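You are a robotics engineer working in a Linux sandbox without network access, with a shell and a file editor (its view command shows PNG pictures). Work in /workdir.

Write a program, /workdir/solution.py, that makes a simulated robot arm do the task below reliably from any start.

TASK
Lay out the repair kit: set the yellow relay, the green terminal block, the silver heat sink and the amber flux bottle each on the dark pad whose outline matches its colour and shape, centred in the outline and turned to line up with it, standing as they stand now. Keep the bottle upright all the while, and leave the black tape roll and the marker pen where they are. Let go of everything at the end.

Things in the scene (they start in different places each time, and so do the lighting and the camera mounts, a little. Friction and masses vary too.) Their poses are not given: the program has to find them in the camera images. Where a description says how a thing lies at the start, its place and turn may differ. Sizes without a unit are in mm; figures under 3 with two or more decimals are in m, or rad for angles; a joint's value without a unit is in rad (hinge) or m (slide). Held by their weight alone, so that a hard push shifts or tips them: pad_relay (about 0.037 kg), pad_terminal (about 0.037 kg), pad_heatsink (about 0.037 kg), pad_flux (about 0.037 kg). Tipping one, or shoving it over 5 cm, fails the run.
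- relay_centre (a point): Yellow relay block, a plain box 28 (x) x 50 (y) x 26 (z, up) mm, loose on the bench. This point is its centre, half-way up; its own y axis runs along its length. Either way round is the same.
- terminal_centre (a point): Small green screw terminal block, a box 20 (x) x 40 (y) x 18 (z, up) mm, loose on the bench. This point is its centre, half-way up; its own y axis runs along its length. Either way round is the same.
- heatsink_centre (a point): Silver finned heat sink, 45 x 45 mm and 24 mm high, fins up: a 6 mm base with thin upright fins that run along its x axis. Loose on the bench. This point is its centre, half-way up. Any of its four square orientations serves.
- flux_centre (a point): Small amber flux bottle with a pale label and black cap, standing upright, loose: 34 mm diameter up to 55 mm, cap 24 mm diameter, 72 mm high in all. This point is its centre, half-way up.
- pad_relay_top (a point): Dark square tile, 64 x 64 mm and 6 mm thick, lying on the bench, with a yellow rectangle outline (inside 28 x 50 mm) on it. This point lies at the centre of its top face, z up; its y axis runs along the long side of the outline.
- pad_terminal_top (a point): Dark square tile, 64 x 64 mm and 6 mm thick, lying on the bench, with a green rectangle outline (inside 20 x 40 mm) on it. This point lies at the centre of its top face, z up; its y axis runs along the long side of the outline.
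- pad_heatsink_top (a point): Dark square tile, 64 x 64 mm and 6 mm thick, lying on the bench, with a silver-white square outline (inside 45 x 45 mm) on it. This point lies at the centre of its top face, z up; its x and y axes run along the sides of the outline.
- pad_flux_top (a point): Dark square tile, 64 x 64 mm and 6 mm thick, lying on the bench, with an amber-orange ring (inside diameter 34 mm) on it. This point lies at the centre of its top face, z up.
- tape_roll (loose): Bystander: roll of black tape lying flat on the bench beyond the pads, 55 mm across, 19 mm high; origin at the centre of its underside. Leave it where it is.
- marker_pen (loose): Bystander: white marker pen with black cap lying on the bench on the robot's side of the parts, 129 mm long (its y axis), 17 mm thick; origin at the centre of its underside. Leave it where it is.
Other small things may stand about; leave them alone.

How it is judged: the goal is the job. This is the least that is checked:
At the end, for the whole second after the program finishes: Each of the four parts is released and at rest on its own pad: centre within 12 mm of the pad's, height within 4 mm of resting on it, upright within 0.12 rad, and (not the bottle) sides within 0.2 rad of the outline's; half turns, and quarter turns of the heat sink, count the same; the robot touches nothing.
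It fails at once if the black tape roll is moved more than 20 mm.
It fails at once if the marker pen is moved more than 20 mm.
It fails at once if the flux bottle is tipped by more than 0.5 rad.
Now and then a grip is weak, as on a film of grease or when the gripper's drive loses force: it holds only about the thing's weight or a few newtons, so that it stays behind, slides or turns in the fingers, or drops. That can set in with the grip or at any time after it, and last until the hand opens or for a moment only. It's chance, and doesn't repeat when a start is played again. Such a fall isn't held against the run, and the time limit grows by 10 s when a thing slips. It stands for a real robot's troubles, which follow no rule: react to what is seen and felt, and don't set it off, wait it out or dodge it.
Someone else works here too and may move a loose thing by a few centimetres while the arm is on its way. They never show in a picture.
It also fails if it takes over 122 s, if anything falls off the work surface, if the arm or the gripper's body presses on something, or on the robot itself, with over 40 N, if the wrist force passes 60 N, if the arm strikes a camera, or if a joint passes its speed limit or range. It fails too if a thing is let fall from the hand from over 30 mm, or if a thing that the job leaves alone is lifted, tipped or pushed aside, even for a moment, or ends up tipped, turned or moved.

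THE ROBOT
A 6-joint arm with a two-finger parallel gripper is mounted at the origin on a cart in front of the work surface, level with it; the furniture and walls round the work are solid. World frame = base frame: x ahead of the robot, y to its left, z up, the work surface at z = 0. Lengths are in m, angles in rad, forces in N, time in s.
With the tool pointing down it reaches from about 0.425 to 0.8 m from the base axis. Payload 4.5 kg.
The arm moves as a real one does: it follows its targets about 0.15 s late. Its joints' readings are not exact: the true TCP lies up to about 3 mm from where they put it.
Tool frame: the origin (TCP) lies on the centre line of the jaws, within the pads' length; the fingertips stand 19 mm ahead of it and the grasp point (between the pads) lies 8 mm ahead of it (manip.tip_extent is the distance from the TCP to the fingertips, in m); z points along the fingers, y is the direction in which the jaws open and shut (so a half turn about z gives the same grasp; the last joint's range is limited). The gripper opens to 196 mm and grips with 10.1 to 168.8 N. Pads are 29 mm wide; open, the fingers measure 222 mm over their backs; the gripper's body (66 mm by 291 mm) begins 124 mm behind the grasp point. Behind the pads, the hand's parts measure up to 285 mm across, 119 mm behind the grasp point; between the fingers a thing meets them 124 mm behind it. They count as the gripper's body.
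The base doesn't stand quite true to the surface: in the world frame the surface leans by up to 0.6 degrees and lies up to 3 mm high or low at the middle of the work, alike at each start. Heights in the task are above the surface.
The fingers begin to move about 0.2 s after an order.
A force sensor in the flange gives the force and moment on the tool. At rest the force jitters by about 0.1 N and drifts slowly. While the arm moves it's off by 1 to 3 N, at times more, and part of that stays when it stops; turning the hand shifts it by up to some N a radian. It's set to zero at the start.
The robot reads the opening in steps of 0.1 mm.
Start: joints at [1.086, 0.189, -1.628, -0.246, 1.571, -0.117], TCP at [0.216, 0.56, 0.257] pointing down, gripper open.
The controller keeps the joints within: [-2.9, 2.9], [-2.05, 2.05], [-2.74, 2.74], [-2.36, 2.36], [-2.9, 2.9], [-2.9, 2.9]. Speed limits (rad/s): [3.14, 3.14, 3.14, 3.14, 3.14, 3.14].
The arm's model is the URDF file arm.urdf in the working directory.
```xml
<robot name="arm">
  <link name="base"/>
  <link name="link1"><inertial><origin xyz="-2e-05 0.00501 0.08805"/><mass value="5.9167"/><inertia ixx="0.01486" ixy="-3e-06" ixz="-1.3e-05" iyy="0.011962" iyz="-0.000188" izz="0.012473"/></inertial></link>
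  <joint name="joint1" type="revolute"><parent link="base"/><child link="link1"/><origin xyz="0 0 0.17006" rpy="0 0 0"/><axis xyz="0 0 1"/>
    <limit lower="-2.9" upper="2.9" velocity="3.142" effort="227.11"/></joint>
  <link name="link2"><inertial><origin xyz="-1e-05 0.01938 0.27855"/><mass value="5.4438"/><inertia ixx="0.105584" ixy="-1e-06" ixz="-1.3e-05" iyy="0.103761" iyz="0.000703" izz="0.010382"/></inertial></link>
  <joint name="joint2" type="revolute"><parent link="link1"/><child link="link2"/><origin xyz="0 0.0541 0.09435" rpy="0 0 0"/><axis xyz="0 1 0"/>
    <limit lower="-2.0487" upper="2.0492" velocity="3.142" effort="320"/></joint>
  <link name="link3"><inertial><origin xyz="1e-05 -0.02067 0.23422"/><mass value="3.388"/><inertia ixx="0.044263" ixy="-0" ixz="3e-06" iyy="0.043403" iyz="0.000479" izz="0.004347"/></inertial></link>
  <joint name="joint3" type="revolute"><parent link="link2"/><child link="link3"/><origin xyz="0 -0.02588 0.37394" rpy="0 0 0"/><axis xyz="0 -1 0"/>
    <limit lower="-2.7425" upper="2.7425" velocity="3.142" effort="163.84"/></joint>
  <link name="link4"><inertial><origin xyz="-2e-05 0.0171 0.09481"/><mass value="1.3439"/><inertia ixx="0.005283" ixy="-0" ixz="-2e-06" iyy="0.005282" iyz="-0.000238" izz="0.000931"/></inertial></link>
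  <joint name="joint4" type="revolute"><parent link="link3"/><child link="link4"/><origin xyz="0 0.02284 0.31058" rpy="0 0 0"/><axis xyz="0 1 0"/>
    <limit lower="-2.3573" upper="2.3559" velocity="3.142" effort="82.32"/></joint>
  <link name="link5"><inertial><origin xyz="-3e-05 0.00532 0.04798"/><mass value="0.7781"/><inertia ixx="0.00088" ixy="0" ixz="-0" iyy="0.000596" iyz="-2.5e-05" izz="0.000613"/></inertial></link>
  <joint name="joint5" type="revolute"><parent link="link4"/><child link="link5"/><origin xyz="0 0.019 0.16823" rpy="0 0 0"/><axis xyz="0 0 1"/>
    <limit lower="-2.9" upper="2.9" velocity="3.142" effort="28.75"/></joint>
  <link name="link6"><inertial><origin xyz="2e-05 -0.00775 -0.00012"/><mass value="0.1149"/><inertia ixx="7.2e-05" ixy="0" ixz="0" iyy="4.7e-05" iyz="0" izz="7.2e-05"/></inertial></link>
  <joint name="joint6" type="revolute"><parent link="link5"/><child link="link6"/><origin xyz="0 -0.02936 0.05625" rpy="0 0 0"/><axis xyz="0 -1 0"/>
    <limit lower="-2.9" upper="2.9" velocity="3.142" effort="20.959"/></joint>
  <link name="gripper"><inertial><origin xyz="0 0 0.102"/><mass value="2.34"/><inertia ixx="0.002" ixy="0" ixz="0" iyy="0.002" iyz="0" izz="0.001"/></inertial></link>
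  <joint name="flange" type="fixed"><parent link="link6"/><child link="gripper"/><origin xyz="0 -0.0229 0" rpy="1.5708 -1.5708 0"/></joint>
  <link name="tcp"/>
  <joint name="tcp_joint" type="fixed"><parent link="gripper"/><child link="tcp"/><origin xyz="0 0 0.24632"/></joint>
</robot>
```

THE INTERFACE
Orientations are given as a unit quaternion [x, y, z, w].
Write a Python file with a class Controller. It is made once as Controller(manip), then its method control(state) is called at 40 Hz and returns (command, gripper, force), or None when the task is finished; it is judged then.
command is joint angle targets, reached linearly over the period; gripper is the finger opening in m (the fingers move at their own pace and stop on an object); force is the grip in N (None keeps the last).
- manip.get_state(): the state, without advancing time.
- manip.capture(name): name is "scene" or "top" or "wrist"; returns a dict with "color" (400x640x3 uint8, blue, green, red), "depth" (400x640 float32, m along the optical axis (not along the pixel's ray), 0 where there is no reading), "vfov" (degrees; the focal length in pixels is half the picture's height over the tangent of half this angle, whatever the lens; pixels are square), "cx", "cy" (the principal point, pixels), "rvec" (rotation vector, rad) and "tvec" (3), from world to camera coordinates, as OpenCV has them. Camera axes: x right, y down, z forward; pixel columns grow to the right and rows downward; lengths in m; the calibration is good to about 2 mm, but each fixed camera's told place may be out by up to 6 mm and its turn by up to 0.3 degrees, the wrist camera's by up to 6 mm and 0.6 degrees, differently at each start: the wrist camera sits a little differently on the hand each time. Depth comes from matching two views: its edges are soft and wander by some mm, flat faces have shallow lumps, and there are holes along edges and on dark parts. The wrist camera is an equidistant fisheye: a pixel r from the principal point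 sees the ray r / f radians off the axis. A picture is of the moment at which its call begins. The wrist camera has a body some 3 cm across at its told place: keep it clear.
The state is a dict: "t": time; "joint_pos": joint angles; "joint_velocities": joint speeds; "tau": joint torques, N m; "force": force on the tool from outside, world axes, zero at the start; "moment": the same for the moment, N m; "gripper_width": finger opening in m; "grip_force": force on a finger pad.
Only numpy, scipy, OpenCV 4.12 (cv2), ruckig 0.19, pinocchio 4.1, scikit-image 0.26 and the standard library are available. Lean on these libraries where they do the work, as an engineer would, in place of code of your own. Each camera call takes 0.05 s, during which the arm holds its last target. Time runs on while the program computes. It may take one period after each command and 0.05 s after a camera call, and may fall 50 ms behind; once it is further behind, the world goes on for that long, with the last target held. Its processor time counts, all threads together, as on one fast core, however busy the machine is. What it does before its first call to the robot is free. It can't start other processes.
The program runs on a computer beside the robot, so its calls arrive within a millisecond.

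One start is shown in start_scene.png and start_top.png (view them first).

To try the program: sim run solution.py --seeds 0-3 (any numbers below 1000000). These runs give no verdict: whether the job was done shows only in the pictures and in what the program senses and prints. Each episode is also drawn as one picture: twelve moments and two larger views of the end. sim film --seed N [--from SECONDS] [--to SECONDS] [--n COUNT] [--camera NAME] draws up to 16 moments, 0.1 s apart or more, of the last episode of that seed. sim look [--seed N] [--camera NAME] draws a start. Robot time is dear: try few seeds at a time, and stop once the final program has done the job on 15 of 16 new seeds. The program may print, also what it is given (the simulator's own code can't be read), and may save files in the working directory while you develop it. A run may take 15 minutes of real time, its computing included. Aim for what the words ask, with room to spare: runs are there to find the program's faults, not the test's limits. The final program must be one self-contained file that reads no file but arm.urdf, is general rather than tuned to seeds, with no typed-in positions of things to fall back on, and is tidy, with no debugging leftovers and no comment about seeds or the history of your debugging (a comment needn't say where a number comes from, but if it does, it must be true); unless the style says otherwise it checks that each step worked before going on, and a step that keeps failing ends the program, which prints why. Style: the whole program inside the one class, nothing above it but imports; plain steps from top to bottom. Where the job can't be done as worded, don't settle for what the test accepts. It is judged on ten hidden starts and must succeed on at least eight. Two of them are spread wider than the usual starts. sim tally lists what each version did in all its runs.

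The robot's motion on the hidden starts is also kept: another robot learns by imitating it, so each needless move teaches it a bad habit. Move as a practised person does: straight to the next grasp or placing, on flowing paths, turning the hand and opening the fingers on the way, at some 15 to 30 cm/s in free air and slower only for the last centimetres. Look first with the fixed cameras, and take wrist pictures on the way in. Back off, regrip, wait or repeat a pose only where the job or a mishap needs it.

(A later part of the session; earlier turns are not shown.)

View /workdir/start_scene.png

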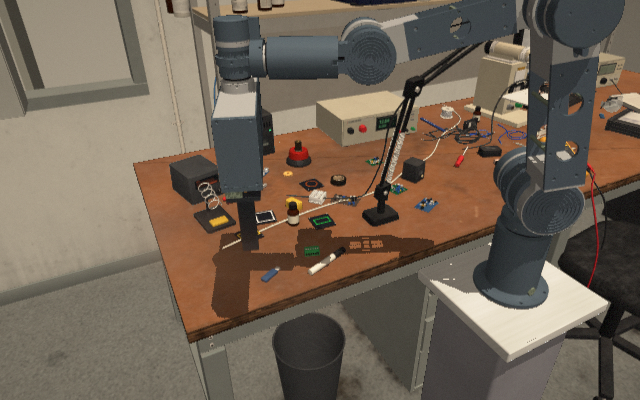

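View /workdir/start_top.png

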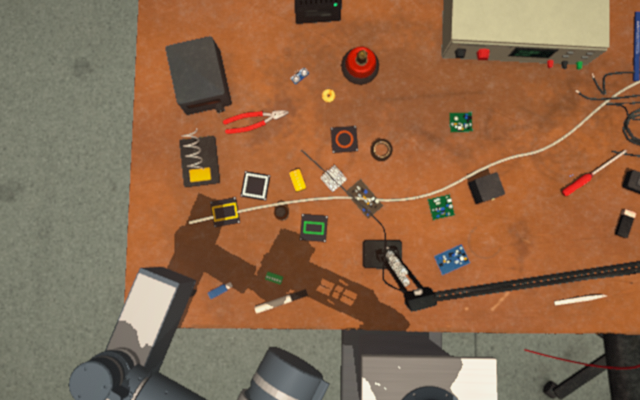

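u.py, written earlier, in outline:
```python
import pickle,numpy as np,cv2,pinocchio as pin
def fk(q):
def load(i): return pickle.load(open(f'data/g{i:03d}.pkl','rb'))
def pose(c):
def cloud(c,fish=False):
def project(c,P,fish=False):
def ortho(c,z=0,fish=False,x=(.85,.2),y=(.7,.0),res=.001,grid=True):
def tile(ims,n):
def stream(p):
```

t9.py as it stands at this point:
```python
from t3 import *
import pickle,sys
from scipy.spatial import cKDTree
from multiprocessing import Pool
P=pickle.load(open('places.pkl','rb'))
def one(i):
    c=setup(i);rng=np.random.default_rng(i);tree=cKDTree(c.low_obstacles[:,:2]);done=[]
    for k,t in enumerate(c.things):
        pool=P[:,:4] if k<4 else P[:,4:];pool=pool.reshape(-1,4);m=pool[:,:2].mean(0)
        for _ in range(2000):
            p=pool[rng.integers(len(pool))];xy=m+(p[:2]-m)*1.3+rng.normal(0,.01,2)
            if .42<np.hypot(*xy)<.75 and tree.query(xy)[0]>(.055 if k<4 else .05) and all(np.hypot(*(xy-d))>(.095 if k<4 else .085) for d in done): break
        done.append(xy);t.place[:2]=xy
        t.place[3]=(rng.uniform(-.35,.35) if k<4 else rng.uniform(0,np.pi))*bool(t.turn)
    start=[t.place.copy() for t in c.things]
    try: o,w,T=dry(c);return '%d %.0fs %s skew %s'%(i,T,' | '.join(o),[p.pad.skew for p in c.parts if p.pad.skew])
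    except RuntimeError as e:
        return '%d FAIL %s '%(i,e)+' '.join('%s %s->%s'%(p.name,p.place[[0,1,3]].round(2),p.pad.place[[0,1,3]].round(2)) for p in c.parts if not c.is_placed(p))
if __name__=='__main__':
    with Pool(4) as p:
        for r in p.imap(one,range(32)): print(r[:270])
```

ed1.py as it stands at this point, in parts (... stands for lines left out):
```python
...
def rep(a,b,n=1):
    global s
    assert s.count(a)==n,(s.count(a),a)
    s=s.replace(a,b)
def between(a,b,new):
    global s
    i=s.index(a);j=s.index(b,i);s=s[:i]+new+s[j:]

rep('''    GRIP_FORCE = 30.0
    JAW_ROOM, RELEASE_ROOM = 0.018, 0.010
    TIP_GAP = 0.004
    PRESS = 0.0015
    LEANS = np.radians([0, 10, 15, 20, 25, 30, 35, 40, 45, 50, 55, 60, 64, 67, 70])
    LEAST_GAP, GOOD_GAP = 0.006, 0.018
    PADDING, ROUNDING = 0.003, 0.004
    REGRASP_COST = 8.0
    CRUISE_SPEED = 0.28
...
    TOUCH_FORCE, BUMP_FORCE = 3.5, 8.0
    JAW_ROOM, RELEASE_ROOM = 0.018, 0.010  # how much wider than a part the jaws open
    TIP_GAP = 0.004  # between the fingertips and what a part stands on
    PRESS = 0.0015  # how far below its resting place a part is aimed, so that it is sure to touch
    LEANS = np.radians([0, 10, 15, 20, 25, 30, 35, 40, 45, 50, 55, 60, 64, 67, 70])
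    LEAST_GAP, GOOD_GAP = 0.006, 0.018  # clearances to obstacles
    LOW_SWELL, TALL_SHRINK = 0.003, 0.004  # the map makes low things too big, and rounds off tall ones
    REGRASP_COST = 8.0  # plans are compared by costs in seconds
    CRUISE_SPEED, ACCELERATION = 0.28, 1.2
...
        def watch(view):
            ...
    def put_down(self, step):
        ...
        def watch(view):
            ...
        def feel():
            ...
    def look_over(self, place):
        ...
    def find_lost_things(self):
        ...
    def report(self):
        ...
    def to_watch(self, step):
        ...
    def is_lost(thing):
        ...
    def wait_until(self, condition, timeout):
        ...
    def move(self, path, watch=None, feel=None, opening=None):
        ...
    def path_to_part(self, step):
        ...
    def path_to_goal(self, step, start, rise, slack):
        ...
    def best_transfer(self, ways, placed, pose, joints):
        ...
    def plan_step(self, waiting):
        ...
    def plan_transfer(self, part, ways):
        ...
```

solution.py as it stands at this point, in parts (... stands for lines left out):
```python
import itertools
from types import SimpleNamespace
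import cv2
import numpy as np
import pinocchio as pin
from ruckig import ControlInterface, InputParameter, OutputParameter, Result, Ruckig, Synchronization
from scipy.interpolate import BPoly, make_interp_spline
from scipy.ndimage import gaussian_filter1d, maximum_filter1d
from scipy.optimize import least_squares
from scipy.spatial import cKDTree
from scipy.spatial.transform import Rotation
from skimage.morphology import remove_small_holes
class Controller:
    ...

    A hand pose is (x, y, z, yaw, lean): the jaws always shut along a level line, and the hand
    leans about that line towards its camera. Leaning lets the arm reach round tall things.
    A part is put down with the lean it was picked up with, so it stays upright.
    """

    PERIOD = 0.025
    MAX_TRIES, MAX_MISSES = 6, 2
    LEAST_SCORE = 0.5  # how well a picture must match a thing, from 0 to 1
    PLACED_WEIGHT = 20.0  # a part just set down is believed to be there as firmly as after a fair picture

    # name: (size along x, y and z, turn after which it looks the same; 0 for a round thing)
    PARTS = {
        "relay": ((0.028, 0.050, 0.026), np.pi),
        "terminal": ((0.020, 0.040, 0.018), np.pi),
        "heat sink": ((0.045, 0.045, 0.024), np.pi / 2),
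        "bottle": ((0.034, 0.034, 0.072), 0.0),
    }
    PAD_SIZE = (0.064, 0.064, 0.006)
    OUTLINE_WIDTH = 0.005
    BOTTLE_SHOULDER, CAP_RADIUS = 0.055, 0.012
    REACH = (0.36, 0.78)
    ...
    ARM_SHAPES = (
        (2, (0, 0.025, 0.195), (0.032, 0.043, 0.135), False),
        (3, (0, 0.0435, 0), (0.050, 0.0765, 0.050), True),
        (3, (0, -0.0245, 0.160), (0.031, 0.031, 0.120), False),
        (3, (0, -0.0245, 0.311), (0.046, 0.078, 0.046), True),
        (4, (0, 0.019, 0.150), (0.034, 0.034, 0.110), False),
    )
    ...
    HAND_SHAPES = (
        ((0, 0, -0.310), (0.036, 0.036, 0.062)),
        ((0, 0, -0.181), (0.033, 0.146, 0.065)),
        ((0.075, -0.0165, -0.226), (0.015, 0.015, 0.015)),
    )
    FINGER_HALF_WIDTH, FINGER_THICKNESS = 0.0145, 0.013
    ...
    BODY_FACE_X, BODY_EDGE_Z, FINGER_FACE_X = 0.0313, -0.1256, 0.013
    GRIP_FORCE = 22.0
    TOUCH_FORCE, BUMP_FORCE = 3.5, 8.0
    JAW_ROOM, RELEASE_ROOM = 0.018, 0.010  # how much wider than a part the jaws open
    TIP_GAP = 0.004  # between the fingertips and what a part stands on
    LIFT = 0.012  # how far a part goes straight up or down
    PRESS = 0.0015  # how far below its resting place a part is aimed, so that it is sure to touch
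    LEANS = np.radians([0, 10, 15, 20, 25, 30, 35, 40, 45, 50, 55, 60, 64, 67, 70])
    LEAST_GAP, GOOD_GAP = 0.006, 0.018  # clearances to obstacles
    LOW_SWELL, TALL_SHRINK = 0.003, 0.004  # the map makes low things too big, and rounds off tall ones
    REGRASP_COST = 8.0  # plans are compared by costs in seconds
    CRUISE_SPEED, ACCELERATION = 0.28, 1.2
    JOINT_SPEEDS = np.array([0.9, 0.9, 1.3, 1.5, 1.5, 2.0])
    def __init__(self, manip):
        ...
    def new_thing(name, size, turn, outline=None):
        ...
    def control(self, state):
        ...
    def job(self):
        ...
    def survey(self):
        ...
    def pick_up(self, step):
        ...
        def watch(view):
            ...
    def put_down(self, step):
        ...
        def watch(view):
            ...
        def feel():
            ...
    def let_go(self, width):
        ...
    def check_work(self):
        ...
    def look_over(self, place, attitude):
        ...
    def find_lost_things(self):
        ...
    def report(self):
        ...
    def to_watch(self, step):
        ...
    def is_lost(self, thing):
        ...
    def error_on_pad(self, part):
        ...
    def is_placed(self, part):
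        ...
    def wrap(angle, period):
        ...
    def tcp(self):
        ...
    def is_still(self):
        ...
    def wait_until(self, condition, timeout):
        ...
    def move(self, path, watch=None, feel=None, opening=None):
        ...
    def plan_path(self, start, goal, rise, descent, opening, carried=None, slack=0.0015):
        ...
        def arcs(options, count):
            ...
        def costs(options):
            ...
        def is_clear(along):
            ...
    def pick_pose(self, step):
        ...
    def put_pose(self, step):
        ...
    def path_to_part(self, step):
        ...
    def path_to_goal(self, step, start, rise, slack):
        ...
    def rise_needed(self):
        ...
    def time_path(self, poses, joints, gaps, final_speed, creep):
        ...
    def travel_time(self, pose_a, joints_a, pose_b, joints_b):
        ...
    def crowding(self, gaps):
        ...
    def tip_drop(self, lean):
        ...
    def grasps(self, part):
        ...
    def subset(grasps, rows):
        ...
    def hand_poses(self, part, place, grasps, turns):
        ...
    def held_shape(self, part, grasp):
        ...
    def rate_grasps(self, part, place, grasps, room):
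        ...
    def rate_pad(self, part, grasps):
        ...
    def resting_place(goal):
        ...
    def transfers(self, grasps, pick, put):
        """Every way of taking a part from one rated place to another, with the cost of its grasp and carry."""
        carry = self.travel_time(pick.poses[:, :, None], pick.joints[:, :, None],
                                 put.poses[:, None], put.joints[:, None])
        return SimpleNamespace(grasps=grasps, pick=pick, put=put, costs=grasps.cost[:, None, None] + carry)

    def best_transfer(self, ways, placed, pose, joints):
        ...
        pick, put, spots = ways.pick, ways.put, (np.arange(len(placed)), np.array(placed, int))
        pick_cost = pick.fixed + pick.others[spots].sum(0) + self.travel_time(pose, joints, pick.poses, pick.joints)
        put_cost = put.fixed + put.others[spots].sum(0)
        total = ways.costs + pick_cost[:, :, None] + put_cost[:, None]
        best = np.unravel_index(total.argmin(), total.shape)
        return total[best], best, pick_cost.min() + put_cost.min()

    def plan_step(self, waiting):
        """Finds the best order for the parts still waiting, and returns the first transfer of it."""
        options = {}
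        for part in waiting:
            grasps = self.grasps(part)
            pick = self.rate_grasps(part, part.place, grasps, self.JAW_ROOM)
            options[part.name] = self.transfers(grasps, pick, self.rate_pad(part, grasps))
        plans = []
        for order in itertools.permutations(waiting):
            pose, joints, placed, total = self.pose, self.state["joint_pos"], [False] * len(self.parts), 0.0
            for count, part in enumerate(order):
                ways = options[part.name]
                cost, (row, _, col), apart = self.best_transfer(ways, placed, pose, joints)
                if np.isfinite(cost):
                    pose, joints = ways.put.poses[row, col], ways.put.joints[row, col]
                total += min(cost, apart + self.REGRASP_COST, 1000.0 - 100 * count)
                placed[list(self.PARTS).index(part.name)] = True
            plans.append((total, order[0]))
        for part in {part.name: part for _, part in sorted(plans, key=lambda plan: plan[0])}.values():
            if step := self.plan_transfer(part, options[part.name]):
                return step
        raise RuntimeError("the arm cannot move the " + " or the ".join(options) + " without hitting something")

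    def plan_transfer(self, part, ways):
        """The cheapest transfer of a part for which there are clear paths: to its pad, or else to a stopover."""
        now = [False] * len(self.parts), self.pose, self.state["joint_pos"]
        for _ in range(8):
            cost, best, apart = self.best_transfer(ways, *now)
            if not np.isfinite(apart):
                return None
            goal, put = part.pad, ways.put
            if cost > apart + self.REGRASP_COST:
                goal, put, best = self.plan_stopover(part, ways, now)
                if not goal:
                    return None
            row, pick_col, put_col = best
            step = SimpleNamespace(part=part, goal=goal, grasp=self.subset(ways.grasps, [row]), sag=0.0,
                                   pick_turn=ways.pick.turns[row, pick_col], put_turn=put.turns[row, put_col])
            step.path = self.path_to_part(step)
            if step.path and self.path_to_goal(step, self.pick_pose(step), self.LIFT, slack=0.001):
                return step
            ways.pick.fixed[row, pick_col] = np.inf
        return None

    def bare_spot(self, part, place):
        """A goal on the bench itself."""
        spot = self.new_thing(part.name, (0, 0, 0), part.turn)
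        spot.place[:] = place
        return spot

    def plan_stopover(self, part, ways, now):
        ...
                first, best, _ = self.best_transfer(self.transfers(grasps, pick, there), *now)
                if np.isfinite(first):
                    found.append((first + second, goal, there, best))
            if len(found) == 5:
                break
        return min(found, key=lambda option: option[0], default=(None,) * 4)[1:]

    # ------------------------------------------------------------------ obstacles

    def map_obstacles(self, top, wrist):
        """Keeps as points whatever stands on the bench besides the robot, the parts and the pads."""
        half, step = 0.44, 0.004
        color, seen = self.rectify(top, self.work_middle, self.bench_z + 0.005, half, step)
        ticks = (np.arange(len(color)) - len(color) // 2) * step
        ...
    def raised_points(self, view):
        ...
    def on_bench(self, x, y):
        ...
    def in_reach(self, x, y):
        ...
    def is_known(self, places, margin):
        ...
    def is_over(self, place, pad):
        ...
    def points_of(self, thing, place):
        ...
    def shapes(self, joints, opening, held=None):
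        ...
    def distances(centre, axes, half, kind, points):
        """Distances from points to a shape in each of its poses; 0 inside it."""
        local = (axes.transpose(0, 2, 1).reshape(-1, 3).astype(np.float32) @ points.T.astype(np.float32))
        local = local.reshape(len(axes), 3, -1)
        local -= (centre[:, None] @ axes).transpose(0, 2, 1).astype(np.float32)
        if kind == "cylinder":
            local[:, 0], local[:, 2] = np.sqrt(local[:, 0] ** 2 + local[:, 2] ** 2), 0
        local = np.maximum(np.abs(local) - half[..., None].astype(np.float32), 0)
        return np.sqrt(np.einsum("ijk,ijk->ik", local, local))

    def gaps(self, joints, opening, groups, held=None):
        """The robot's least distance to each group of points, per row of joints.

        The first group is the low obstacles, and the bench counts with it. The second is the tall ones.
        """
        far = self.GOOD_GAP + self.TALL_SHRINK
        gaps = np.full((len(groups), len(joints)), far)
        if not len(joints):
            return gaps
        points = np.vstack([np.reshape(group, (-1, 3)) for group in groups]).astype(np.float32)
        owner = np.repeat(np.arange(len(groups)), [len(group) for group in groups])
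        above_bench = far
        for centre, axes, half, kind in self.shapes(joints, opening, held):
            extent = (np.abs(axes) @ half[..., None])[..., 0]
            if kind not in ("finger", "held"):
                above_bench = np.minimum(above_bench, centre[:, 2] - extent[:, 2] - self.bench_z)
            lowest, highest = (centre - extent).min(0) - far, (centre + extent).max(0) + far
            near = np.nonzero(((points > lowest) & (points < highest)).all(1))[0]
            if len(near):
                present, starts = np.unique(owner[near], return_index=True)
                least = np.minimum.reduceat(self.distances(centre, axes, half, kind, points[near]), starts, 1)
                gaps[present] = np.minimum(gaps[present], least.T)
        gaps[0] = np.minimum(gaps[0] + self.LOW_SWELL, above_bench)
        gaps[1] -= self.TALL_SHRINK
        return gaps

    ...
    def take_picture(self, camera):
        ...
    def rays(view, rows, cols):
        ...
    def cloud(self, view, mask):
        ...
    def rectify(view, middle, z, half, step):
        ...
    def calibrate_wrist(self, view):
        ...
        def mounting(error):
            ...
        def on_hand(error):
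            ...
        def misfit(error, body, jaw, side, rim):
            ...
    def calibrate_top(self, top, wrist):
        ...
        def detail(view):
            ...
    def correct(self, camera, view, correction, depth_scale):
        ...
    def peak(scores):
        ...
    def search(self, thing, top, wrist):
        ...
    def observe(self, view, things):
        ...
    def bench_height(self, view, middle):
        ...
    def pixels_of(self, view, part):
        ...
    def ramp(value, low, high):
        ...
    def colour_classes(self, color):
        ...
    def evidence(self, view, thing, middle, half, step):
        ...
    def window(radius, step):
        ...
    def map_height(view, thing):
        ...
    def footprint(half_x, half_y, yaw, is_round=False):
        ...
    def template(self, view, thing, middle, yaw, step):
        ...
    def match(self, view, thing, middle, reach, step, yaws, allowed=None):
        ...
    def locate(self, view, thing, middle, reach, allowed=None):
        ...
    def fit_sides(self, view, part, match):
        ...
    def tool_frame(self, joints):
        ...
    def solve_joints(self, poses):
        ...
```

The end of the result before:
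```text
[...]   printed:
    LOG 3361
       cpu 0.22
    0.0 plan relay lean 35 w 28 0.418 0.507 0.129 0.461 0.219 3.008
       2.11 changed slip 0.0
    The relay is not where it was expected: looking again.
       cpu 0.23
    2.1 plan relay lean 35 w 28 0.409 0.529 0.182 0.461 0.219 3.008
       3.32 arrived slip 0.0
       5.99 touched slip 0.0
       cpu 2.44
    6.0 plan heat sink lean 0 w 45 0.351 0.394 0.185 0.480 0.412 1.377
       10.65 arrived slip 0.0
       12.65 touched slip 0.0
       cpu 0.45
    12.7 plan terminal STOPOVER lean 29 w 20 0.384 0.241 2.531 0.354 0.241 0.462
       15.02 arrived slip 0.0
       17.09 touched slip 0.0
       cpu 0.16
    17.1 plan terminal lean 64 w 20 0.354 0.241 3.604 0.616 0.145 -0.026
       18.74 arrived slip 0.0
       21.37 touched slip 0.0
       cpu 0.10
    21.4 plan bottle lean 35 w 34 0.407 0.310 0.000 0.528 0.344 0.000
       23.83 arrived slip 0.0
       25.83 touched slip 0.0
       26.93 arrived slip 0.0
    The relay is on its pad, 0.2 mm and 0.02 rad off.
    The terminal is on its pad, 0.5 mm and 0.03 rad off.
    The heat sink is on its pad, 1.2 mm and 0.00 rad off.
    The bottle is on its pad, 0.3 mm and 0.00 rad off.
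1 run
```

```bash
cd /workdir && export OMP_NUM_THREADS=1 OPENBLAS_NUM_THREADS=1; cp runs/3361.pkl data/s203.pkl; cat > t14.py <<'E'
from u import *
import solution,off,time,cProfile,pstats,sys
class C(solution.Controller):
    def plan_stopover(s,part,*a):
        t=time.process_time();r=super().plan_stopover(part,*a);print('  stopover',part.name,r[0] and r[0].place.round(3),r[2],'%.2f'%(time.process_time()-t));return r
    def plan_path(s,a,b,*k):
        t=time.process_time();r=super().plan_path(a,b,*k);print('  path',a.round(2),b.round(2),bool(r),'%.2f'%(time.process_time()-t));return r
for x in stream('data/s203.pkl'):
    if x[0]=='plan':
        c=C(off.M(None));c.state=x[1];vars(c).update(x[2]);t=time.process_time()
        s=c.plan_step([p for p in c.parts if not c.is_placed(p)]);print(x[1]['t'],s.part.name,'%.2f'%(time.process_time()-t))
E
python3 t14.py
```

```text
  path [0.22 0.56 0.26 1.2  0.  ] [0.42 0.51 0.03 1.7  0.61] True 0.01
  path [0.42 0.51 0.03 1.7  0.61] [0.46 0.22 0.03 1.44 0.61] True 0.03
0.0 relay 0.21
  path [0.42 0.51 0.07 1.7  0.61] [0.41 0.53 0.03 1.75 0.61] True 0.01
  path [0.41 0.53 0.03 1.75 0.61] [0.46 0.22 0.03 1.44 0.61] True 0.03
2.1083 relay 0.18
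  stopover terminal [0.415 0.45  0.001 0.462] (np.int64(0), np.int64(1), np.int64(0)) 0.64
  path [0.46 0.22 0.04 1.44 0.61] [0.38 0.24 0.02 0.95 0.  ] False 0.24
  stopover terminal [0.415 0.45  0.001 0.462] (np.int64(0), np.int64(0), np.int64(1)) 0.64
  path [0.46 0.22 0.04 1.44 0.61] [ 0.38  0.24  0.02 -2.19  0.  ] False 0.24
  path [0.46 0.22 0.04 1.44 0.61] [0.35 0.39 0.02 0.19 0.  ] True 0.08
  path [0.35 0.39 0.02 0.19 0.  ] [ 0.48  0.41  0.03 -0.19  0.  ] True 0.02
6.0167 heat sink 1.98
  stopover terminal [0.354 0.241 0.001 0.462] (np.int64(5), np.int64(1), np.int64(0)) 0.15
  path [ 0.48  0.41  0.03 -0.2   0.  ] [0.39 0.24 0.03 0.96 0.52] True 0.10
  path [0.39 0.24 0.03 0.96 0.52] [0.35 0.24 0.03 2.03 0.52] True 0.04
12.675 terminal 0.39
```

```bash
cd /workdir && export OMP_NUM_THREADS=1 OPENBLAS_NUM_THREADS=1; cat > t15.py <<'E'
from u import *
import solution,off,time,cProfile,pstats,sys
x=[x for x in stream('data/s203.pkl') if x[0]=='plan'][int(sys.argv[1])]
c=solution.Controller(off.M(None));c.state=x[1];vars(c).update(x[2])
p=cProfile.Profile();p.enable();s=c.plan_step([p for p in c.parts if not c.is_placed(p)]);p.disable()
pstats.Stats(p).sort_stats('cumtime').print_stats(18)
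E
python3 t15.py 2 | tail -28 | cut -c1-150
```

```text
         818484 function calls (818468 primitive calls) in 2.726 seconds

   Ordered by: cumulative time
   List reduced from 288 to 18 due to restriction <18>

   ncalls  tottime  percall  cumtime  percall filename:lineno(function)
        1    0.000    0.000    2.725    2.725 /workdir/solution.py:575(plan_step)
        2    0.000    0.000    2.557    1.279 /workdir/solution.py:598(plan_transfer)
      416    0.469    0.001    2.210    0.005 /workdir/solution.py:765(gaps)
      194    0.022    0.000    1.968    0.010 /workdir/solution.py:516(rate_grasps)
        2    0.009    0.004    1.832    0.916 /workdir/solution.py:625(plan_stopover)
     3351    0.760    0.000    0.891    0.000 /workdir/solution.py:754(distances)
        4    0.001    0.000    0.723    0.181 /workdir/solution.py:359(plan_path)
        3    0.000    0.000    0.697    0.232 /workdir/solution.py:436(path_to_part)
       24    0.002    0.000    0.693    0.029 /workdir/solution.py:386(costs)
    18163    0.447    0.000    0.447    0.000 {method 'reduce' of 'numpy.ufunc' objects}
     4696    0.003    0.000    0.414    0.000 {method 'all' of 'numpy.ndarray' objects}
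     4659    0.152    0.000    0.279    0.000 /workdir/solution.py:733(shapes)
     2354    0.043    0.000    0.255    0.000 /workdir/solution.py:724(points_of)
      416    0.070    0.000    0.155    0.000 /workdir/solution.py:1127(solve_joints)
     3351    0.102    0.000    0.102    0.000 {built-in method numpy._core._multiarray_umath.c_einsum}
```

```bash
cd /workdir && export OMP_NUM_THREADS=1 OPENBLAS_NUM_THREADS=1 && cp solution.py sol_v3.py && cat > ed7.py <<'E'
exec(open('ed1.py').read().split("rep('''    GRIP_FORCE")[0])
rep("costs=grasps.cost[:, None, None] + carry)","costs=grasps.cost[:, None, None] + carry, stopovers=[])")
between('    def plan_step(','    def bare_spot(','''    def plan_step(self, waiting):
        """Finds the best order for the parts still waiting, and returns the first transfer of it."""
        options = {}
        for part in waiting:
            grasps = self.grasps(part)
            pick = self.rate_grasps(part, part.place, grasps, self.JAW_ROOM)
            options[part.name] = self.transfers(grasps, pick, self.rate_pad(part, grasps))
        for _ in range(self.MAX_PLANS):
            part = min(itertools.permutations(waiting), key=lambda order: self.order_cost(order, options))[0]
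            if step := self.plan_transfer(part, options[part.name]):
                return step
        raise RuntimeError("the arm cannot move the " + " or the ".join(options) + " without hitting something")

    def order_cost(self, order, options):
        """The cost of moving parts in an order. Stopovers and blocked parts are best left until there is more room."""
        pose, joints, placed, total = self.pose, self.state["joint_pos"], [False] * len(self.parts), 0.0
        for count, part in enumerate(order):
            ways = options[part.name]
            cost, (row, _, col), apart = self.best_transfer(ways, placed, pose, joints)
            if np.isfinite(cost):
                pose, joints = ways.put.poses[row, col], ways.put.joints[row, col]
            total += min(cost, apart + self.REGRASP_COST - 0.4 * count, 1000.0 - 100 * count)
            placed[list(self.PARTS).index(part.name)] = True
        return total

    def plan_transfer(self, part, ways):
        """The cheapest transfer of a part, to its pad or else to a stopover. Without clear paths it is struck off."""
        goal, now = part.pad, ([False] * len(self.parts), self.pose, self.state["joint_pos"])
        cost, best, apart = self.best_transfer(ways, *now)
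        if cost > apart + self.REGRASP_COST and (stopover := self.best_stopover(part, ways, now)):
            goal, ways = stopover.goal, stopover.ways
            cost, best, _ = self.best_transfer(ways, *now)
        if not np.isfinite(cost):
            ways.pick.fixed[:] = np.inf
            return None
        row, pick_col, put_col = best
        step = SimpleNamespace(part=part, goal=goal, grasp=self.subset(ways.grasps, [row]), sag=0.0,
                               pick_turn=ways.pick.turns[row, pick_col], put_turn=ways.put.turns[row, put_col])
        step.path = self.path_to_part(step)
        if step.path and self.path_to_goal(step, self.pick_pose(step), self.LIFT, slack=0.001):
            return step
        ways.pick.fixed[row, pick_col] = np.inf
        return None

''')
between('    def plan_stopover(','    # ------------------------------------------------------------------ obstacles','''    def best_stopover(self, part, ways, now):
        """The best of the nearest few stopovers that the part can be taken to, or None."""
        def cost(stopover):
            return self.best_transfer(stopover.ways, *now)[0] + stopover.onward

        if not any(np.isfinite(cost(stopover)) for stopover in ways.stopovers):
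            usable = (stopover for stopover in self.stopovers(part, ways) if np.isfinite(cost(stopover)))
            ways.stopovers = list(itertools.islice(usable, 4))
        return min(ways.stopovers, key=cost, default=None)

    def stopovers(self, part, ways):
        """Free spots on the bench, nearest first, where the part can be gripped afresh in a way that suits its pad."""
        things = [self.points_of(thing, thing.place) for thing in self.things if thing is not part]
        taken = np.vstack([self.low_obstacles] + things)
        spots = part.place[:2] + np.mgrid[-7:8, -7:8].reshape(2, -1).T * 0.03
        room = cKDTree(taken[:, :2]).query(spots)[0]
        spots = spots[(room > np.hypot(*part.size[:2]) / 2 + 0.015) & self.on_bench(*spots.T)]
        detour = 1.2 * np.hypot(*(spots - part.place[:2]).T) + np.hypot(*(spots - part.pad.place[:2]).T)
        put_cost = (ways.put.fixed + ways.put.others[:, 0].sum(0)).min(1) + ways.grasps.cost
        rows = np.argsort(put_cost)[:3]
        for spot, turn in itertools.product(spots[np.argsort(detour)], (0.0, 0.5) if part.turn else (0.0,)):
            goal = self.bare_spot(part, np.r_[spot, self.bench_z, part.pad.place[3] + turn])
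            again = self.rate_grasps(part, goal.place, self.subset(ways.grasps, rows), self.JAW_ROOM)
            onward = ((again.fixed + again.others[:, 0].sum(0)).min(1) + put_cost[rows]).min()
            if np.isfinite(onward):
                there = self.rate_grasps(part, goal.place, ways.grasps, self.JAW_ROOM)
                yield SimpleNamespace(goal=goal, ways=self.transfers(ways.grasps, ways.pick, there), onward=onward)

''')
rep("    MAX_TRIES, MAX_MISSES = 6, 2","    MAX_TRIES, MAX_MISSES, MAX_PLANS = 6, 2, 30")
rep('''        above_bench = far
''','''        columns, above_bench = points.T.copy(), far
''')
rep('''            lowest, highest = (centre - extent).min(0) - far, (centre + extent).max(0) + far
            near = np.nonzero(((points > lowest) & (points < highest)).all(1))[0]
''','''            lowest, highest = np.float32([(centre - extent).min(0) - far, (centre + extent).max(0) + far])[..., None]
            near = np.nonzero(((columns > lowest) & (columns < highest)).all(0))[0]
''')
rep('''        local = np.maximum(np.abs(local) - half[..., None].astype(np.float32), 0)
        return np.sqrt(np.einsum("ijk,ijk->ik", local, local))''','''        np.abs(local, out=local)
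        local -= half[..., None].astype(np.float32)
        np.maximum(local, 0, out=local)
        return np.sqrt(np.einsum("ijk,ijk->ik", local, local))''')
open('solution.py','w').write(s)
E
python3 ed7.py && awk 'length>120' solution.py; sed -i 's/def plan_stopover(s,part,\*a):/def best_stopover(s,part,*a):/; s/r=super().plan_stopover(part,\*a);print(.  stopover.,part.name,r\[0\] and r\[0\].place.round(3),r\[2\],/r=super().best_stopover(part,*a);print("  stopover",part.name,r and r.goal.place.round(3),/' t14.py; python3 t14.py; python3 t3.py | cut -c1-250
```

```text
        return SimpleNamespace(grasps=grasps, pick=pick, put=put, costs=grasps.cost[:, None, None] + carry, stopovers=[])
  path [0.22 0.56 0.26 1.2  0.  ] [0.35 0.39 0.02 0.2  0.  ] True 0.00
  path [0.35 0.39 0.02 0.2  0.  ] [ 0.48  0.41  0.03 -0.18  0.  ] True 0.02
0.0 heat sink 0.14
  path [0.42 0.51 0.07 1.7  0.61] [0.41 0.53 0.03 1.75 0.61] True 0.00
  path [0.41 0.53 0.03 1.75 0.61] [0.46 0.22 0.03 1.44 0.61] True 0.02
2.1083 relay 0.13
  stopover terminal [0.415 0.45  0.001 0.462] 0.37
  path [0.46 0.22 0.04 1.44 0.61] [0.38 0.24 0.02 0.95 0.  ] False 0.19
  path [0.46 0.22 0.04 1.44 0.61] [0.35 0.39 0.02 0.19 0.  ] True 0.07
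  path [0.35 0.39 0.02 0.19 0.  ] [ 0.48  0.41  0.03 -0.19  0.  ] True 0.01
6.0167 heat sink 0.73
  stopover terminal [0.354 0.241 0.001 0.462] 0.08
  path [ 0.48  0.41  0.03 -0.2   0.  ] [0.39 0.24 0.03 0.96 0.52] True 0.09
  path [0.39 0.24 0.03 0.96 0.52] [0.35 0.24 0.03 2.03 0.52] True 0.04
12.675 terminal 0.28
[ 0.6052  0.8275 -1.1775  0.1749  1.2015 -0.4775] (array([[ 0.6052,  0.8275, -1.1775,  0.1749,  1.2015, -0.4775]]), array([ True])) 0.346056954 3936
0 17s heat L50 w45 y136>96 1.6+2.2s c22 [141] | bott L35 w34 y60>74 1.7+1.3s c19 [122] | rela L25 w28 y49>101 1.6+1.4s c20 [48] | term L0 w20 y92>94 1.1+1.1s c18 [28]
1 17s heat L10 w45 y95>90 1.6+1.8s c17 [142] | term L20 w20 y112>87 1.6+1.3s c15 [165] | rela L40 w50 y96>12 1.1+1.9s c16 [96] | bott L55 w34 y29>74 1.4+1.9s c16 [74]
2 18s term L14 w20 y14>77 1.6+2.0s c14 [132] | bott L10 w34 y105>135 2.0+1.8s c14 [999] | rela L25 w28 y43>77 1.6+1.4s c13 [50] | heat L40 w45 y76>79 1.1+1.4s c13 [25]
3 16s bott L10 w34 y59>59 1.5+1.3s c56 [100] | term L29 w20 y82>80 1.5+1.3s c23 [77] | heat L40 w45 y119>90 1.2+1.8s c21 [42] | rela L10 w28 y113>92 1.2+1.2s c15 [36]
4 17s term L29 w20 y0>80 1.7+1.3s c17 [125] | bott L35 w34 y60>105 1.4+1.8s c18 [102] | rela L20 w50 y103>167 1.3+1.5s c16 [70] | heat L55 w45 y151>89 1.2+2.1s c25 [48]
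5 18s heat L59 w45 y152>88 2.1+2.2s c39 [106] | rela L14 w28 y77>80 1.4+1.5s c25 [84] | term L14 w20 y63>80 1.0+1.2s c64 [82] | bott L25 w34 y74>90 1.5+1.9s c22 [63]
6 21s heat L40 w45 y43>100 1.7+2.2s c13 [132] | bott L14 w34 y89>135 1.7+1.5s c13 [98] | rela L29 w28 y123>86 1.4+1.6s c15 [43] | term* L35 w20 y128>113 1.2+1.2s c16 [114] | term L14 w20 y113>85 0.8+1.3s c20 [19]
7 18s heat L0 w45 y60>78 1.7+1.9s c15 [152] | term L67o w20 y120>87 1.8+2.1s c16 [300] | bott L45 w34 y60>90 1.6+1.2s c16 [107] | rela L20 w28 y93>90 1.6+1.7s c35 [38]
8 19s rela L10 w28 y142>97 1.9+1.2s c35 [121] | heat L64 w45 y95>83 1.7+2.4s c16 [139] | bott L50 w34 y59>119 1.9+2.0s c16 [96] | term L35 w20 y25>86 1.9+1.2s c19 [42]
9 23s rela L10 w28 y95>97 1.8+1.4s c24 [120] | heat* L20 w45 y62>77 1.4+1.1s c17 [155] | heat L59 w45 y77>77 1.5+1.6s c15 [131] | bott L50 w34 y45>89 2.0+1.7s c15 [108] | term L20 w20 y123>102 2.3+1.9s c16 [95]
10 17s heat L0 w45 y61>85 1.6+1.3s c15 [115] | term L29 w40 y76>9 1.3+1.3s c15 [103] | rela L25 w28 y52>80 1.3+1.3s c16 [80] | bott L35 w34 y74>105 1.8+2.1s c11 [76]
11 17s rela L29 w28 y33>77 1.8+1.5s c30 [127] | bott L50 w34 y90>105 1.3+1.7s c17 [107] | heat L20 w45 y105>89 1.8+1.3s c17 [33] | term L0 w20 y151>77 1.4+1.4s c34 [28]
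12 17s term L0 w40 y21>-11 1.8+1.9s c16 [175] | rela L35 w28 y114>80 1.6+1.5s c28 [122] | heat L25 w45 y53>0 1.1+1.6s c8 [133] | bott L20 w34 y29>59 1.5+1.2s c9 [69]
13 18s term L0 w20 y18>87 1.6+1.5s c17 [133] | bott L25 w34 y59>44 1.5+2.2s c15 [136] | heat L25 w45 y69>83 1.7+1.7s c10 [93] | rela L40 w28 y36>102 1.5+1.7s c20 [27]
14 17s rela L10 w28 y77>100 1.7+1.7s c30 [124] | heat L0 w45 y72>77 1.2+1.2s c20 [107] | bott L67 w34 y119>105 1.7+1.9s c15 [103] | term L35 w20 y120>100 1.7+1.3s c15 [42]
15 17s bott L0 w34 y45>44 1.8+1.2s c39 [102] | term L20 w40 y68>9 1.6+1.8s c10 [69] | heat L25 w45 y39>1 1.3+1.4s c11 [41] | rela L20 w28 y133>80 1.8+1.7s c12 [23]
16 19s term L55 w20 y147>99 1.7+2.2s c20 [136] | heat L35 w45 y43>5 1.5+1.5s c20 [117] | rela L20 w50 y65>-4 1.5+1.8s c8 [132] | bott L35 w34 y60>89 1.7+1.8s c8 [102]
17 21s term L35 w20 y151>93 1.7+2.1s c13 [160] | bott L29 w34 y75>105 1.3+1.4s c14 [136] | heat L14 w45 y112>183 1.4+1.4s c21 [72] | rela* L29 w50 y96>24 1.6+1.3s c10 [142] | rela L64 w28 y114>85 1.4+1.8s c10 [67]
18 23s heat L29 w45 y107>96 2.1+1.7s c22 [146] | bott L29 w34 y75>120 1.5+1.6s c16 [99] | rela L10 w28 y162>77 1.4+1.6s c30 [41] | term* L0 w20 y-1>-58 1.3+1.1s c58 [80] | term L64 w20 y121>92 2.2+2.5s c14 [121]
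19 17s term L14 w20 y128>91 1.6+1.5s c22 [176] | rela L20 w50 y75>-13 1.1+1.8s c11 [208] | bott L0 w34 y0>-15 1.5+1.5s c14 [76] | heat L29 w45 y61>88 1.8+1.6s c10 [39]
20 18s term L14 w20 y169>104 1.6+1.9s c18 [118] | heat L29 w45 y110>83 1.3+1.5s c14 [98] | bott L25 w34 y74>119 1.6+1.5s c15 [82] | rela L59 w28 y130>90 1.8+1.8s c16 [36]
21 19s term L64 w20 y129>78 1.8+2.1s c11 [153] | rela L45 w28 y30>77 1.6+1.5s c11 [126] | heat L20 w45 y136>184 1.9+1.6s c11 [107] | bott L0 w34 y195>180 1.9+1.7s c10 [75]
22 17s term L0 w20 y121>99 1.6+1.4s c37 [118] | rela L29 w50 y118>4 1.9+2.1s c35 [106] | heat L20 w45 y57>77 1.3+1.5s c35 [102] | bott L25 w34 y59>45 1.4+1.4s c15 [75]
23 21s bott L10 w34 y74>104 1.8+1.7s c18 [121] | rela L40 w50 y49>-11 1.8+1.3s c9 [69] | heat* L35 w45 y-1>85 1.2+1.3s c10 [135] | heat L20 w45 y85>85 0.9+1.6s c23 [63] | term L40 w20 y41>82 1.3+2.2s c16 [46]
24 19s rela L59o w28 y81>90 1.6+2.5s c17 [319] | term L14 w40 y113>168 2.1+1.7s c15 [255] | heat L14 w45 y180>87 1.1+1.6s c22 [86] | bott L20 w34 y44>29 1.5+1.5s c15 [76]
25 17s heat L35 w45 y21>101 1.8+2.1s c25 [171] | rela L20 w28 y25>86 1.4+1.3s c25 [107] | term L50 w20 y104>98 1.1+1.8s c9 [116] | bott L20 w34 y74>74 1.5+1.5s c9 [97]
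26 19s bott L20 w34 y59>29 1.9+2.1s c16 [284] | heat L35 w45 y18>85 1.7+1.3s c12 [281] | term L0 w20 y81>80 1.9+1.9s c18 [166] | rela L20 w28 y96>95 1.2+1.7s c17 [23]
27 17s term L0 w20 y40>81 1.6+1.2s c65 [99] | bott L10 w34 y90>105 1.3+1.3s c49 [99] | heat L29 w45 y90>81 1.7+1.8s c18 [60] | rela L50 w28 y145>85 1.6+2.0s c16 [39]
28 18s bott L20 w34 y74>29 2.0+2.2s c16 [179] | rela L45 w28 y3>76 1.7+1.5s c12 [89] | term L14 w20 y148>102 2.0+1.6s c11 [95] | heat L10 w45 y109>98 1.2+1.3s c23 [22]
29 17s heat L10 w45 y69>93 1.6+1.6s c19 [117] | rela L29 w28 y128>84 1.2+1.4s c19 [113] | term L35 w40 y41>-2 1.1+2.2s c5 [168] | bott L59 w34 y74>90 1.6+2.0s c15 [90]
30 21s term L0 w20 y32>79 1.7+1.2s c16 [116] | heat L14 w45 y90>94 1.6+1.3s c15 [131] | rela* L29 w28 y34>93 1.4+1.0s c33 [147] | rela L64o w28 y93>93 1.3+2.1s c10 [157] | bott L40 w34 y74>90 1.9+1.5s c9 [107]
31 18s term L10 w20 y74>79 1.8+1.7s c17 [129] | bott L40 w34 y104>105 1.4+1.8s c14 [192] | rela L14 w28 y149>88 1.8+1.7s c14 [124] | heat L35 w45 y122>103 1.3+2.0s c17 [34]
shift [-0.0004 -0.0018] truth [ 5.3812  8.3247  8.8553  8.9473  9.3676  9.3676  9.4092  9.5226  9.5582 10.1931] truth-perceived -1.5186749901257208 [-6.8428 -5.8811 -5.463  -5.2142 -5.2107 -5.1757 -4.849  -4.5588]
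```

```bash
cd /workdir && export OMP_NUM_THREADS=1 OPENBLAS_NUM_THREADS=1 && cat > ed8.py <<'E'
exec(open('ed1.py').read().split("rep('''    GRIP_FORCE")[0])
rep('''        return SimpleNamespace(grasps=grasps, pick=pick, put=put, costs=grasps.cost[:, None, None] + carry, stopovers=[])
''','''        costs = grasps.cost[:, None, None] + carry
        return SimpleNamespace(grasps=grasps, pick=pick, put=put, costs=costs, stopovers=[])
''')
open('solution.py','w').write(s)
E
python3 ed8.py; python3 t9.py | grep FAIL | cut -c1-200; sed -n 655,830p solution.py
```

```text
3 FAIL the arm cannot move the terminal without hitting something terminal [0.45 0.24 2.93]->[0.7  0.06 0.01]
4 FAIL the arm cannot move the terminal without hitting something terminal [0.46 0.23 0.54]->[0.67 0.07 0.21]
5 FAIL the arm cannot move the relay without hitting something relay [0.43 0.5  0.74]->[ 0.66  0.06 -0.15]
10 FAIL the arm cannot move the bottle without hitting something bottle [0.4  0.36 0.  ]->[ 0.67  0.06 -0.  ]
11 FAIL the arm cannot move the bottle without hitting something bottle [0.61 0.25 0.  ]->[ 0.69  0.06 -0.  ]
12 FAIL the arm cannot move the heat sink without hitting something heat sink [0.41 0.56 2.5 ]->[ 0.67  0.07 -0.35]
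14 FAIL the arm cannot move the heat sink without hitting something heat sink [0.31 0.3  1.11]->[0.68 0.07 0.1 ]
15 FAIL the arm cannot move the relay without hitting something relay [0.37 0.44 1.85]->[ 0.7   0.1  -0.32]
16 FAIL the arm cannot move the relay without hitting something relay [0.43 0.29 1.83]->[ 0.71  0.09 -0.11]
20 FAIL the arm cannot move the heat sink without hitting something heat sink [0.51 0.3  0.77]->[ 0.68  0.11 -0.35]
21 FAIL the arm cannot move the relay without hitting something relay [0.35 0.41 1.91]->[ 0.71  0.08 -0.29]
23 FAIL the arm cannot move the terminal without hitting something terminal [0.58 0.46 1.99]->[ 0.67  0.06 -0.02]
24 FAIL the arm cannot move the terminal without hitting something terminal [0.36 0.53 0.71]->[0.73 0.07 0.22]
29 FAIL the arm cannot move the relay without hitting something relay [0.5  0.41 0.23]->[ 0.7   0.11 -0.16]

    def map_obstacles(self, top, wrist):
        """Keeps as points whatever stands on the bench besides the robot, the parts and the pads."""
        half, step = 0.44, 0.004
        color, seen = self.rectify(top, self.work_middle, self.bench_z + 0.005, half, step)
        ticks = (np.arange(len(color)) - len(color) // 2) * step
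        cells = self.work_middle + np.dstack(np.meshgrid(ticks, ticks, indexing="ij"))
        height = cv2.medianBlur(np.nan_to_num(seen[..., 2] - self.bench_z).astype(np.float32), 3)
        beside_bench = cv2.morphologyEx((height < -0.04).astype(np.uint8), cv2.MORPH_OPEN, np.ones((3, 3)))
        self.bench_cells = 1 - cv2.dilate(beside_bench, np.ones(self.window(0.07, step))), step

        # Low things show better in colour than in depth. Loose wires are too thin to count.
        clutter = (self.colour_classes(color).brown < 0.7) | (height > 0.012)
        clutter = remove_small_holes(clutter & ~self.is_known(cells, 0.007), max_size=100)
        clutter = cv2.morphologyEx(clutter.astype(np.uint8), cv2.MORPH_OPEN, np.ones((3, 3)))
        clutter &= 1 - cv2.dilate((np.abs(height) > 0.13).astype(np.uint8), np.ones(self.window(0.02, step)))
        relief = clutter * np.clip(1.3 * height, 0.006, 0.03)

        cloud = np.vstack([self.raised_points(view) for view in (top, wrist)])
        cloud = cloud[(np.abs(cloud[:, :2] - self.work_middle) < half).all(1)]
        is_tall = cloud[:, 2] > self.bench_z + 0.13
        tall, middling = cloud[is_tall], cloud[~is_tall & ~self.is_known(cloud[:, :2], 0.015)]
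        away = (tall - top.pose[:3, 3]) / np.linalg.norm(tall - top.pose[:3, 3], axis=1, keepdims=True)
        tall = np.vstack([tall + away * hidden for hidden in (0.0, 0.02, 0.045)])
        _, kept = np.unique(np.floor(tall / 0.006) @ (1e6, 1e3, 1), return_index=True)
        self.tall_obstacles = tall[kept]

        # Depth makes thin things look too low, so they are given the height of their highest neighbour.
        standing = np.zeros_like(height)
        rows, cols = np.rint((middling[:, :2] - cells[0, 0]) / step).astype(int).T
        np.maximum.at(standing, (rows, cols), middling[:, 2] - self.bench_z)
        solid = cv2.dilate(standing, np.ones((5, 5))) > 0
        relief = np.maximum(relief, solid * (cv2.dilate(standing, np.ones(self.window(0.08, step))) + 0.015))
        relief, cells = cv2.dilate(relief, np.ones((2, 2)))[1::2, 1::2], cells[1::2, 1::2] - step / 2
        rim = relief > cv2.erode(relief, np.ones((3, 3))) + 0.03
        layers = [np.c_[cells[where], self.bench_z + share * relief[where]]
                  for where, share in ((relief > 0, 1.0), (rim, 0.75), (rim, 0.5), (rim, 0.25))]
        self.low_obstacles = np.vstack(layers)

    def raised_points(self, view):
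        """The points of a picture that are well above the bench and are not the robot."""
        hand = view.fisheye & (view.depth > 0) & (view.depth < 0.28)
        rows, cols = np.nonzero((view.depth > 0) & ~hand)
        cloud = self.cloud(view, (view.depth > 0) & ~hand)
        raised = cloud[:, 2] > self.bench_z + 0.035
        rows, cols, cloud = rows[raised], cols[raised], cloud[raised]
        robot = hand.astype(np.uint8)
        shapes = self.shapes(view.joints[None], view.opening)
        robot[rows, cols] = np.min([self.distances(*shape, cloud)[0] for shape in shapes], 0) < 0.03
        beyond_base = np.hypot(*cloud[:, :2].T) > 0.15
        return cloud[(cv2.dilate(robot, np.ones((15, 15)))[rows, cols] == 0) & beyond_base]

    def on_bench(self, x, y):
        """Whether places are well inside the bench's edges and within the arm's reach."""
        cells, step = self.bench_cells
        row, col = (np.clip(np.rint((value - middle) / step).astype(int) + len(cells) // 2, 0, len(cells) - 1)
                    for value, middle in zip((x, y), self.work_middle))
        return (cells[row, col] > 0) & self.in_reach(x, y)

    def in_reach(self, x, y):
        return (np.hypot(x, y) > self.REACH[0]) & (np.hypot(x, y) < self.REACH[1])

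    def is_known(self, places, margin):
        """Which places on the bench are taken by a part or a pad."""
        known = np.zeros(places.shape[:-1], bool)
        for thing in self.things:
            local = (places - thing.place[:2]) @ Rotation.from_euler("z", thing.place[3]).as_matrix()[:2, :2]
            known |= (np.abs(local) < thing.size[:2] / 2 + margin + (0 if thing.turn else 0.006)).all(-1)
        return known

    def is_over(self, place, pad):
        return np.hypot(*(place - pad.place)[:2]) < 0.045

    def points_of(self, thing, place):
        """Points on the sides and top of a part or pad standing at `place`."""
        ring = self.footprint(*thing.size[:2] / 2, place[3], thing.turn == 0)[::2 if thing.turn == 0 else 1]
        if thing.turn:
            ring = np.linspace(ring, np.roll(ring, 1, 0), 5, endpoint=False).reshape(-1, 2)
        top = thing.size[2]
        levels = [(1.0, z) for z in np.arange(top, 0.005, -0.015)] + [(0.5, top)]
        return np.vstack([np.c_[ring * scale, np.full(len(ring), z)] for scale, z in levels]) + place[:3]

    def shapes(self, joints, opening, held=None):
        """The robot's boxes and cylinders for rows of joint angles: centres, axes, half sizes, kind."""
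        frames = np.empty((len(joints), 4, 4, 4))
        for row, q in zip(frames, joints):
            row[0] = self.tool_frame(q)
            row[1:] = [self.data.oMi[joint].homogeneous for joint in (2, 3, 4)]
        opening = np.broadcast_to(opening, len(joints))[:, None]
        listed = [(joint - 1, centre, half, "cylinder" if is_round else "arm")
                  for joint, centre, half, is_round in self.ARM_SHAPES]
        listed += [(0, centre, half, "hand") for centre, half in self.HAND_SHAPES]
        listed.append((0, (0, 0, -0.113), (0.026, 0.045, 0.006) + opening * (0, 0.5, 0), "hand"))
        finger = self.FINGER_HALF_WIDTH, self.FINGER_THICKNESS / 2, 0.045 + self.manip.tip_extent
        for side in (0.5, -0.5):
            listed.append((0, (0, 0, -0.045) + (opening + self.FINGER_THICKNESS) * (0, side, 0), finger, "finger"))
        if held:
            listed.append((0, held[0], held[1], "held"))
        for frame, centre, half, kind in listed:
            axes = frames[:, frame, :3, :3]
            centre = frames[:, frame, :3, 3] + (axes @ np.broadcast_to(centre, (len(joints), 3))[..., None])[..., 0]
            yield centre, axes @ held[2] if kind == "held" else axes, np.broadcast_to(half, centre.shape), kind

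    @staticmethod
    def distances(centre, axes, half, kind, points):
        """Distances from points to a shape in each of its poses; 0 inside it."""
        local = (axes.transpose(0, 2, 1).reshape(-1, 3).astype(np.float32) @ points.T.astype(np.float32))
        local = local.reshape(len(axes), 3, -1)
        local -= (centre[:, None] @ axes).transpose(0, 2, 1).astype(np.float32)
        if kind == "cylinder":
            local[:, 0], local[:, 2] = np.sqrt(local[:, 0] ** 2 + local[:, 2] ** 2), 0
        np.abs(local, out=local)
        local -= half[..., None].astype(np.float32)
        np.maximum(local, 0, out=local)
        return np.sqrt(np.einsum("ijk,ijk->ik", local, local))

    def gaps(self, joints, opening, groups, held=None):
        """The robot's least distance to each group of points, per row of joints.

        The first group is the low obstacles, and the bench counts with it. The second is the tall ones.
        """
        far = self.GOOD_GAP + self.TALL_SHRINK
        gaps = np.full((len(groups), len(joints)), far)
        if not len(joints):
            return gaps
        points = np.vstack([np.reshape(group, (-1, 3)) for group in groups]).astype(np.float32)
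        owner = np.repeat(np.arange(len(groups)), [len(group) for group in groups])
        columns, above_bench = points.T.copy(), far
        for centre, axes, half, kind in self.shapes(joints, opening, held):
            extent = (np.abs(axes) @ half[..., None])[..., 0]
            if kind not in ("finger", "held"):
                above_bench = np.minimum(above_bench, centre[:, 2] - extent[:, 2] - self.bench_z)
            lowest, highest = np.float32([(centre - extent).min(0) - far, (centre + extent).max(0) + far])[..., None]
            near = np.nonzero(((columns > lowest) & (columns < highest)).all(0))[0]
            if len(near):
                present, starts = np.unique(owner[near], return_index=True)
                least = np.minimum.reduceat(self.distances(centre, axes, half, kind, points[near]), starts, 1)
                gaps[present] = np.minimum(gaps[present], least.T)
        gaps[0] = np.minimum(gaps[0] + self.LOW_SWELL, above_bench)
        gaps[1] -= self.TALL_SHRINK
        return gaps

    # ------------------------------------------------------------------ cameras

    def take_picture(self, camera):
        state, shot = self.manip.get_state(), self.manip.capture(camera)
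        correction, depth_scale = self.corrections[camera]
        told = np.eye(4)
        told[:3, :3] = Rotation.from_rotvec(np.ravel(shot["rvec"])).as_matrix()
        told[:3, 3] = np.ravel(shot["tvec"])
        return SimpleNamespace(
            color=shot["color"], depth=shot["depth"] * np.float32(depth_scale),
            pose=np.linalg.inv(told) @ correction, fisheye=camera == "wrist",
            focal=len(shot["depth"]) / 2 / np.tan(np.radians(shot["vfov"]) / 2),
            centre=np.array([shot["cx"], shot["cy"]]), joints=state["joint_pos"], opening=state["gripper_width"])

    @staticmethod
    def rays(view, rows, cols):
        """Rays of unit depth through pixels, in the camera's frame."""
        xy = (np.stack([cols, rows], -1) - view.centre) / view.focal
        if view.fisheye:
            angle = np.linalg.norm(xy, axis=-1, keepdims=True) + 1e-9
            xy = xy * np.tan(angle) / angle
        return np.concatenate([xy, np.ones_like(xy[..., :1])], -1)

    def cloud(self, view, mask):
        """World points of the masked pixels."""
        rows, cols = np.nonzero(mask)
        points = self.rays(view, rows, cols) * view.depth[rows, cols, None]
        return points @ view.pose[:3, :3].T + view.pose[:3, 3]

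    @staticmethod
    def rectify(view, middle, z, half, step):
        """Resamples a picture on a level square, rows along x: colour, and the point seen in each cell."""
        ticks = np.arange(-round(half / step), round(half / step) + 1, dtype=np.float32) * np.float32(step)
        eye, turn = view.pose[:3, 3].astype(np.float32), view.pose[:3, :3].astype(np.float32)
```

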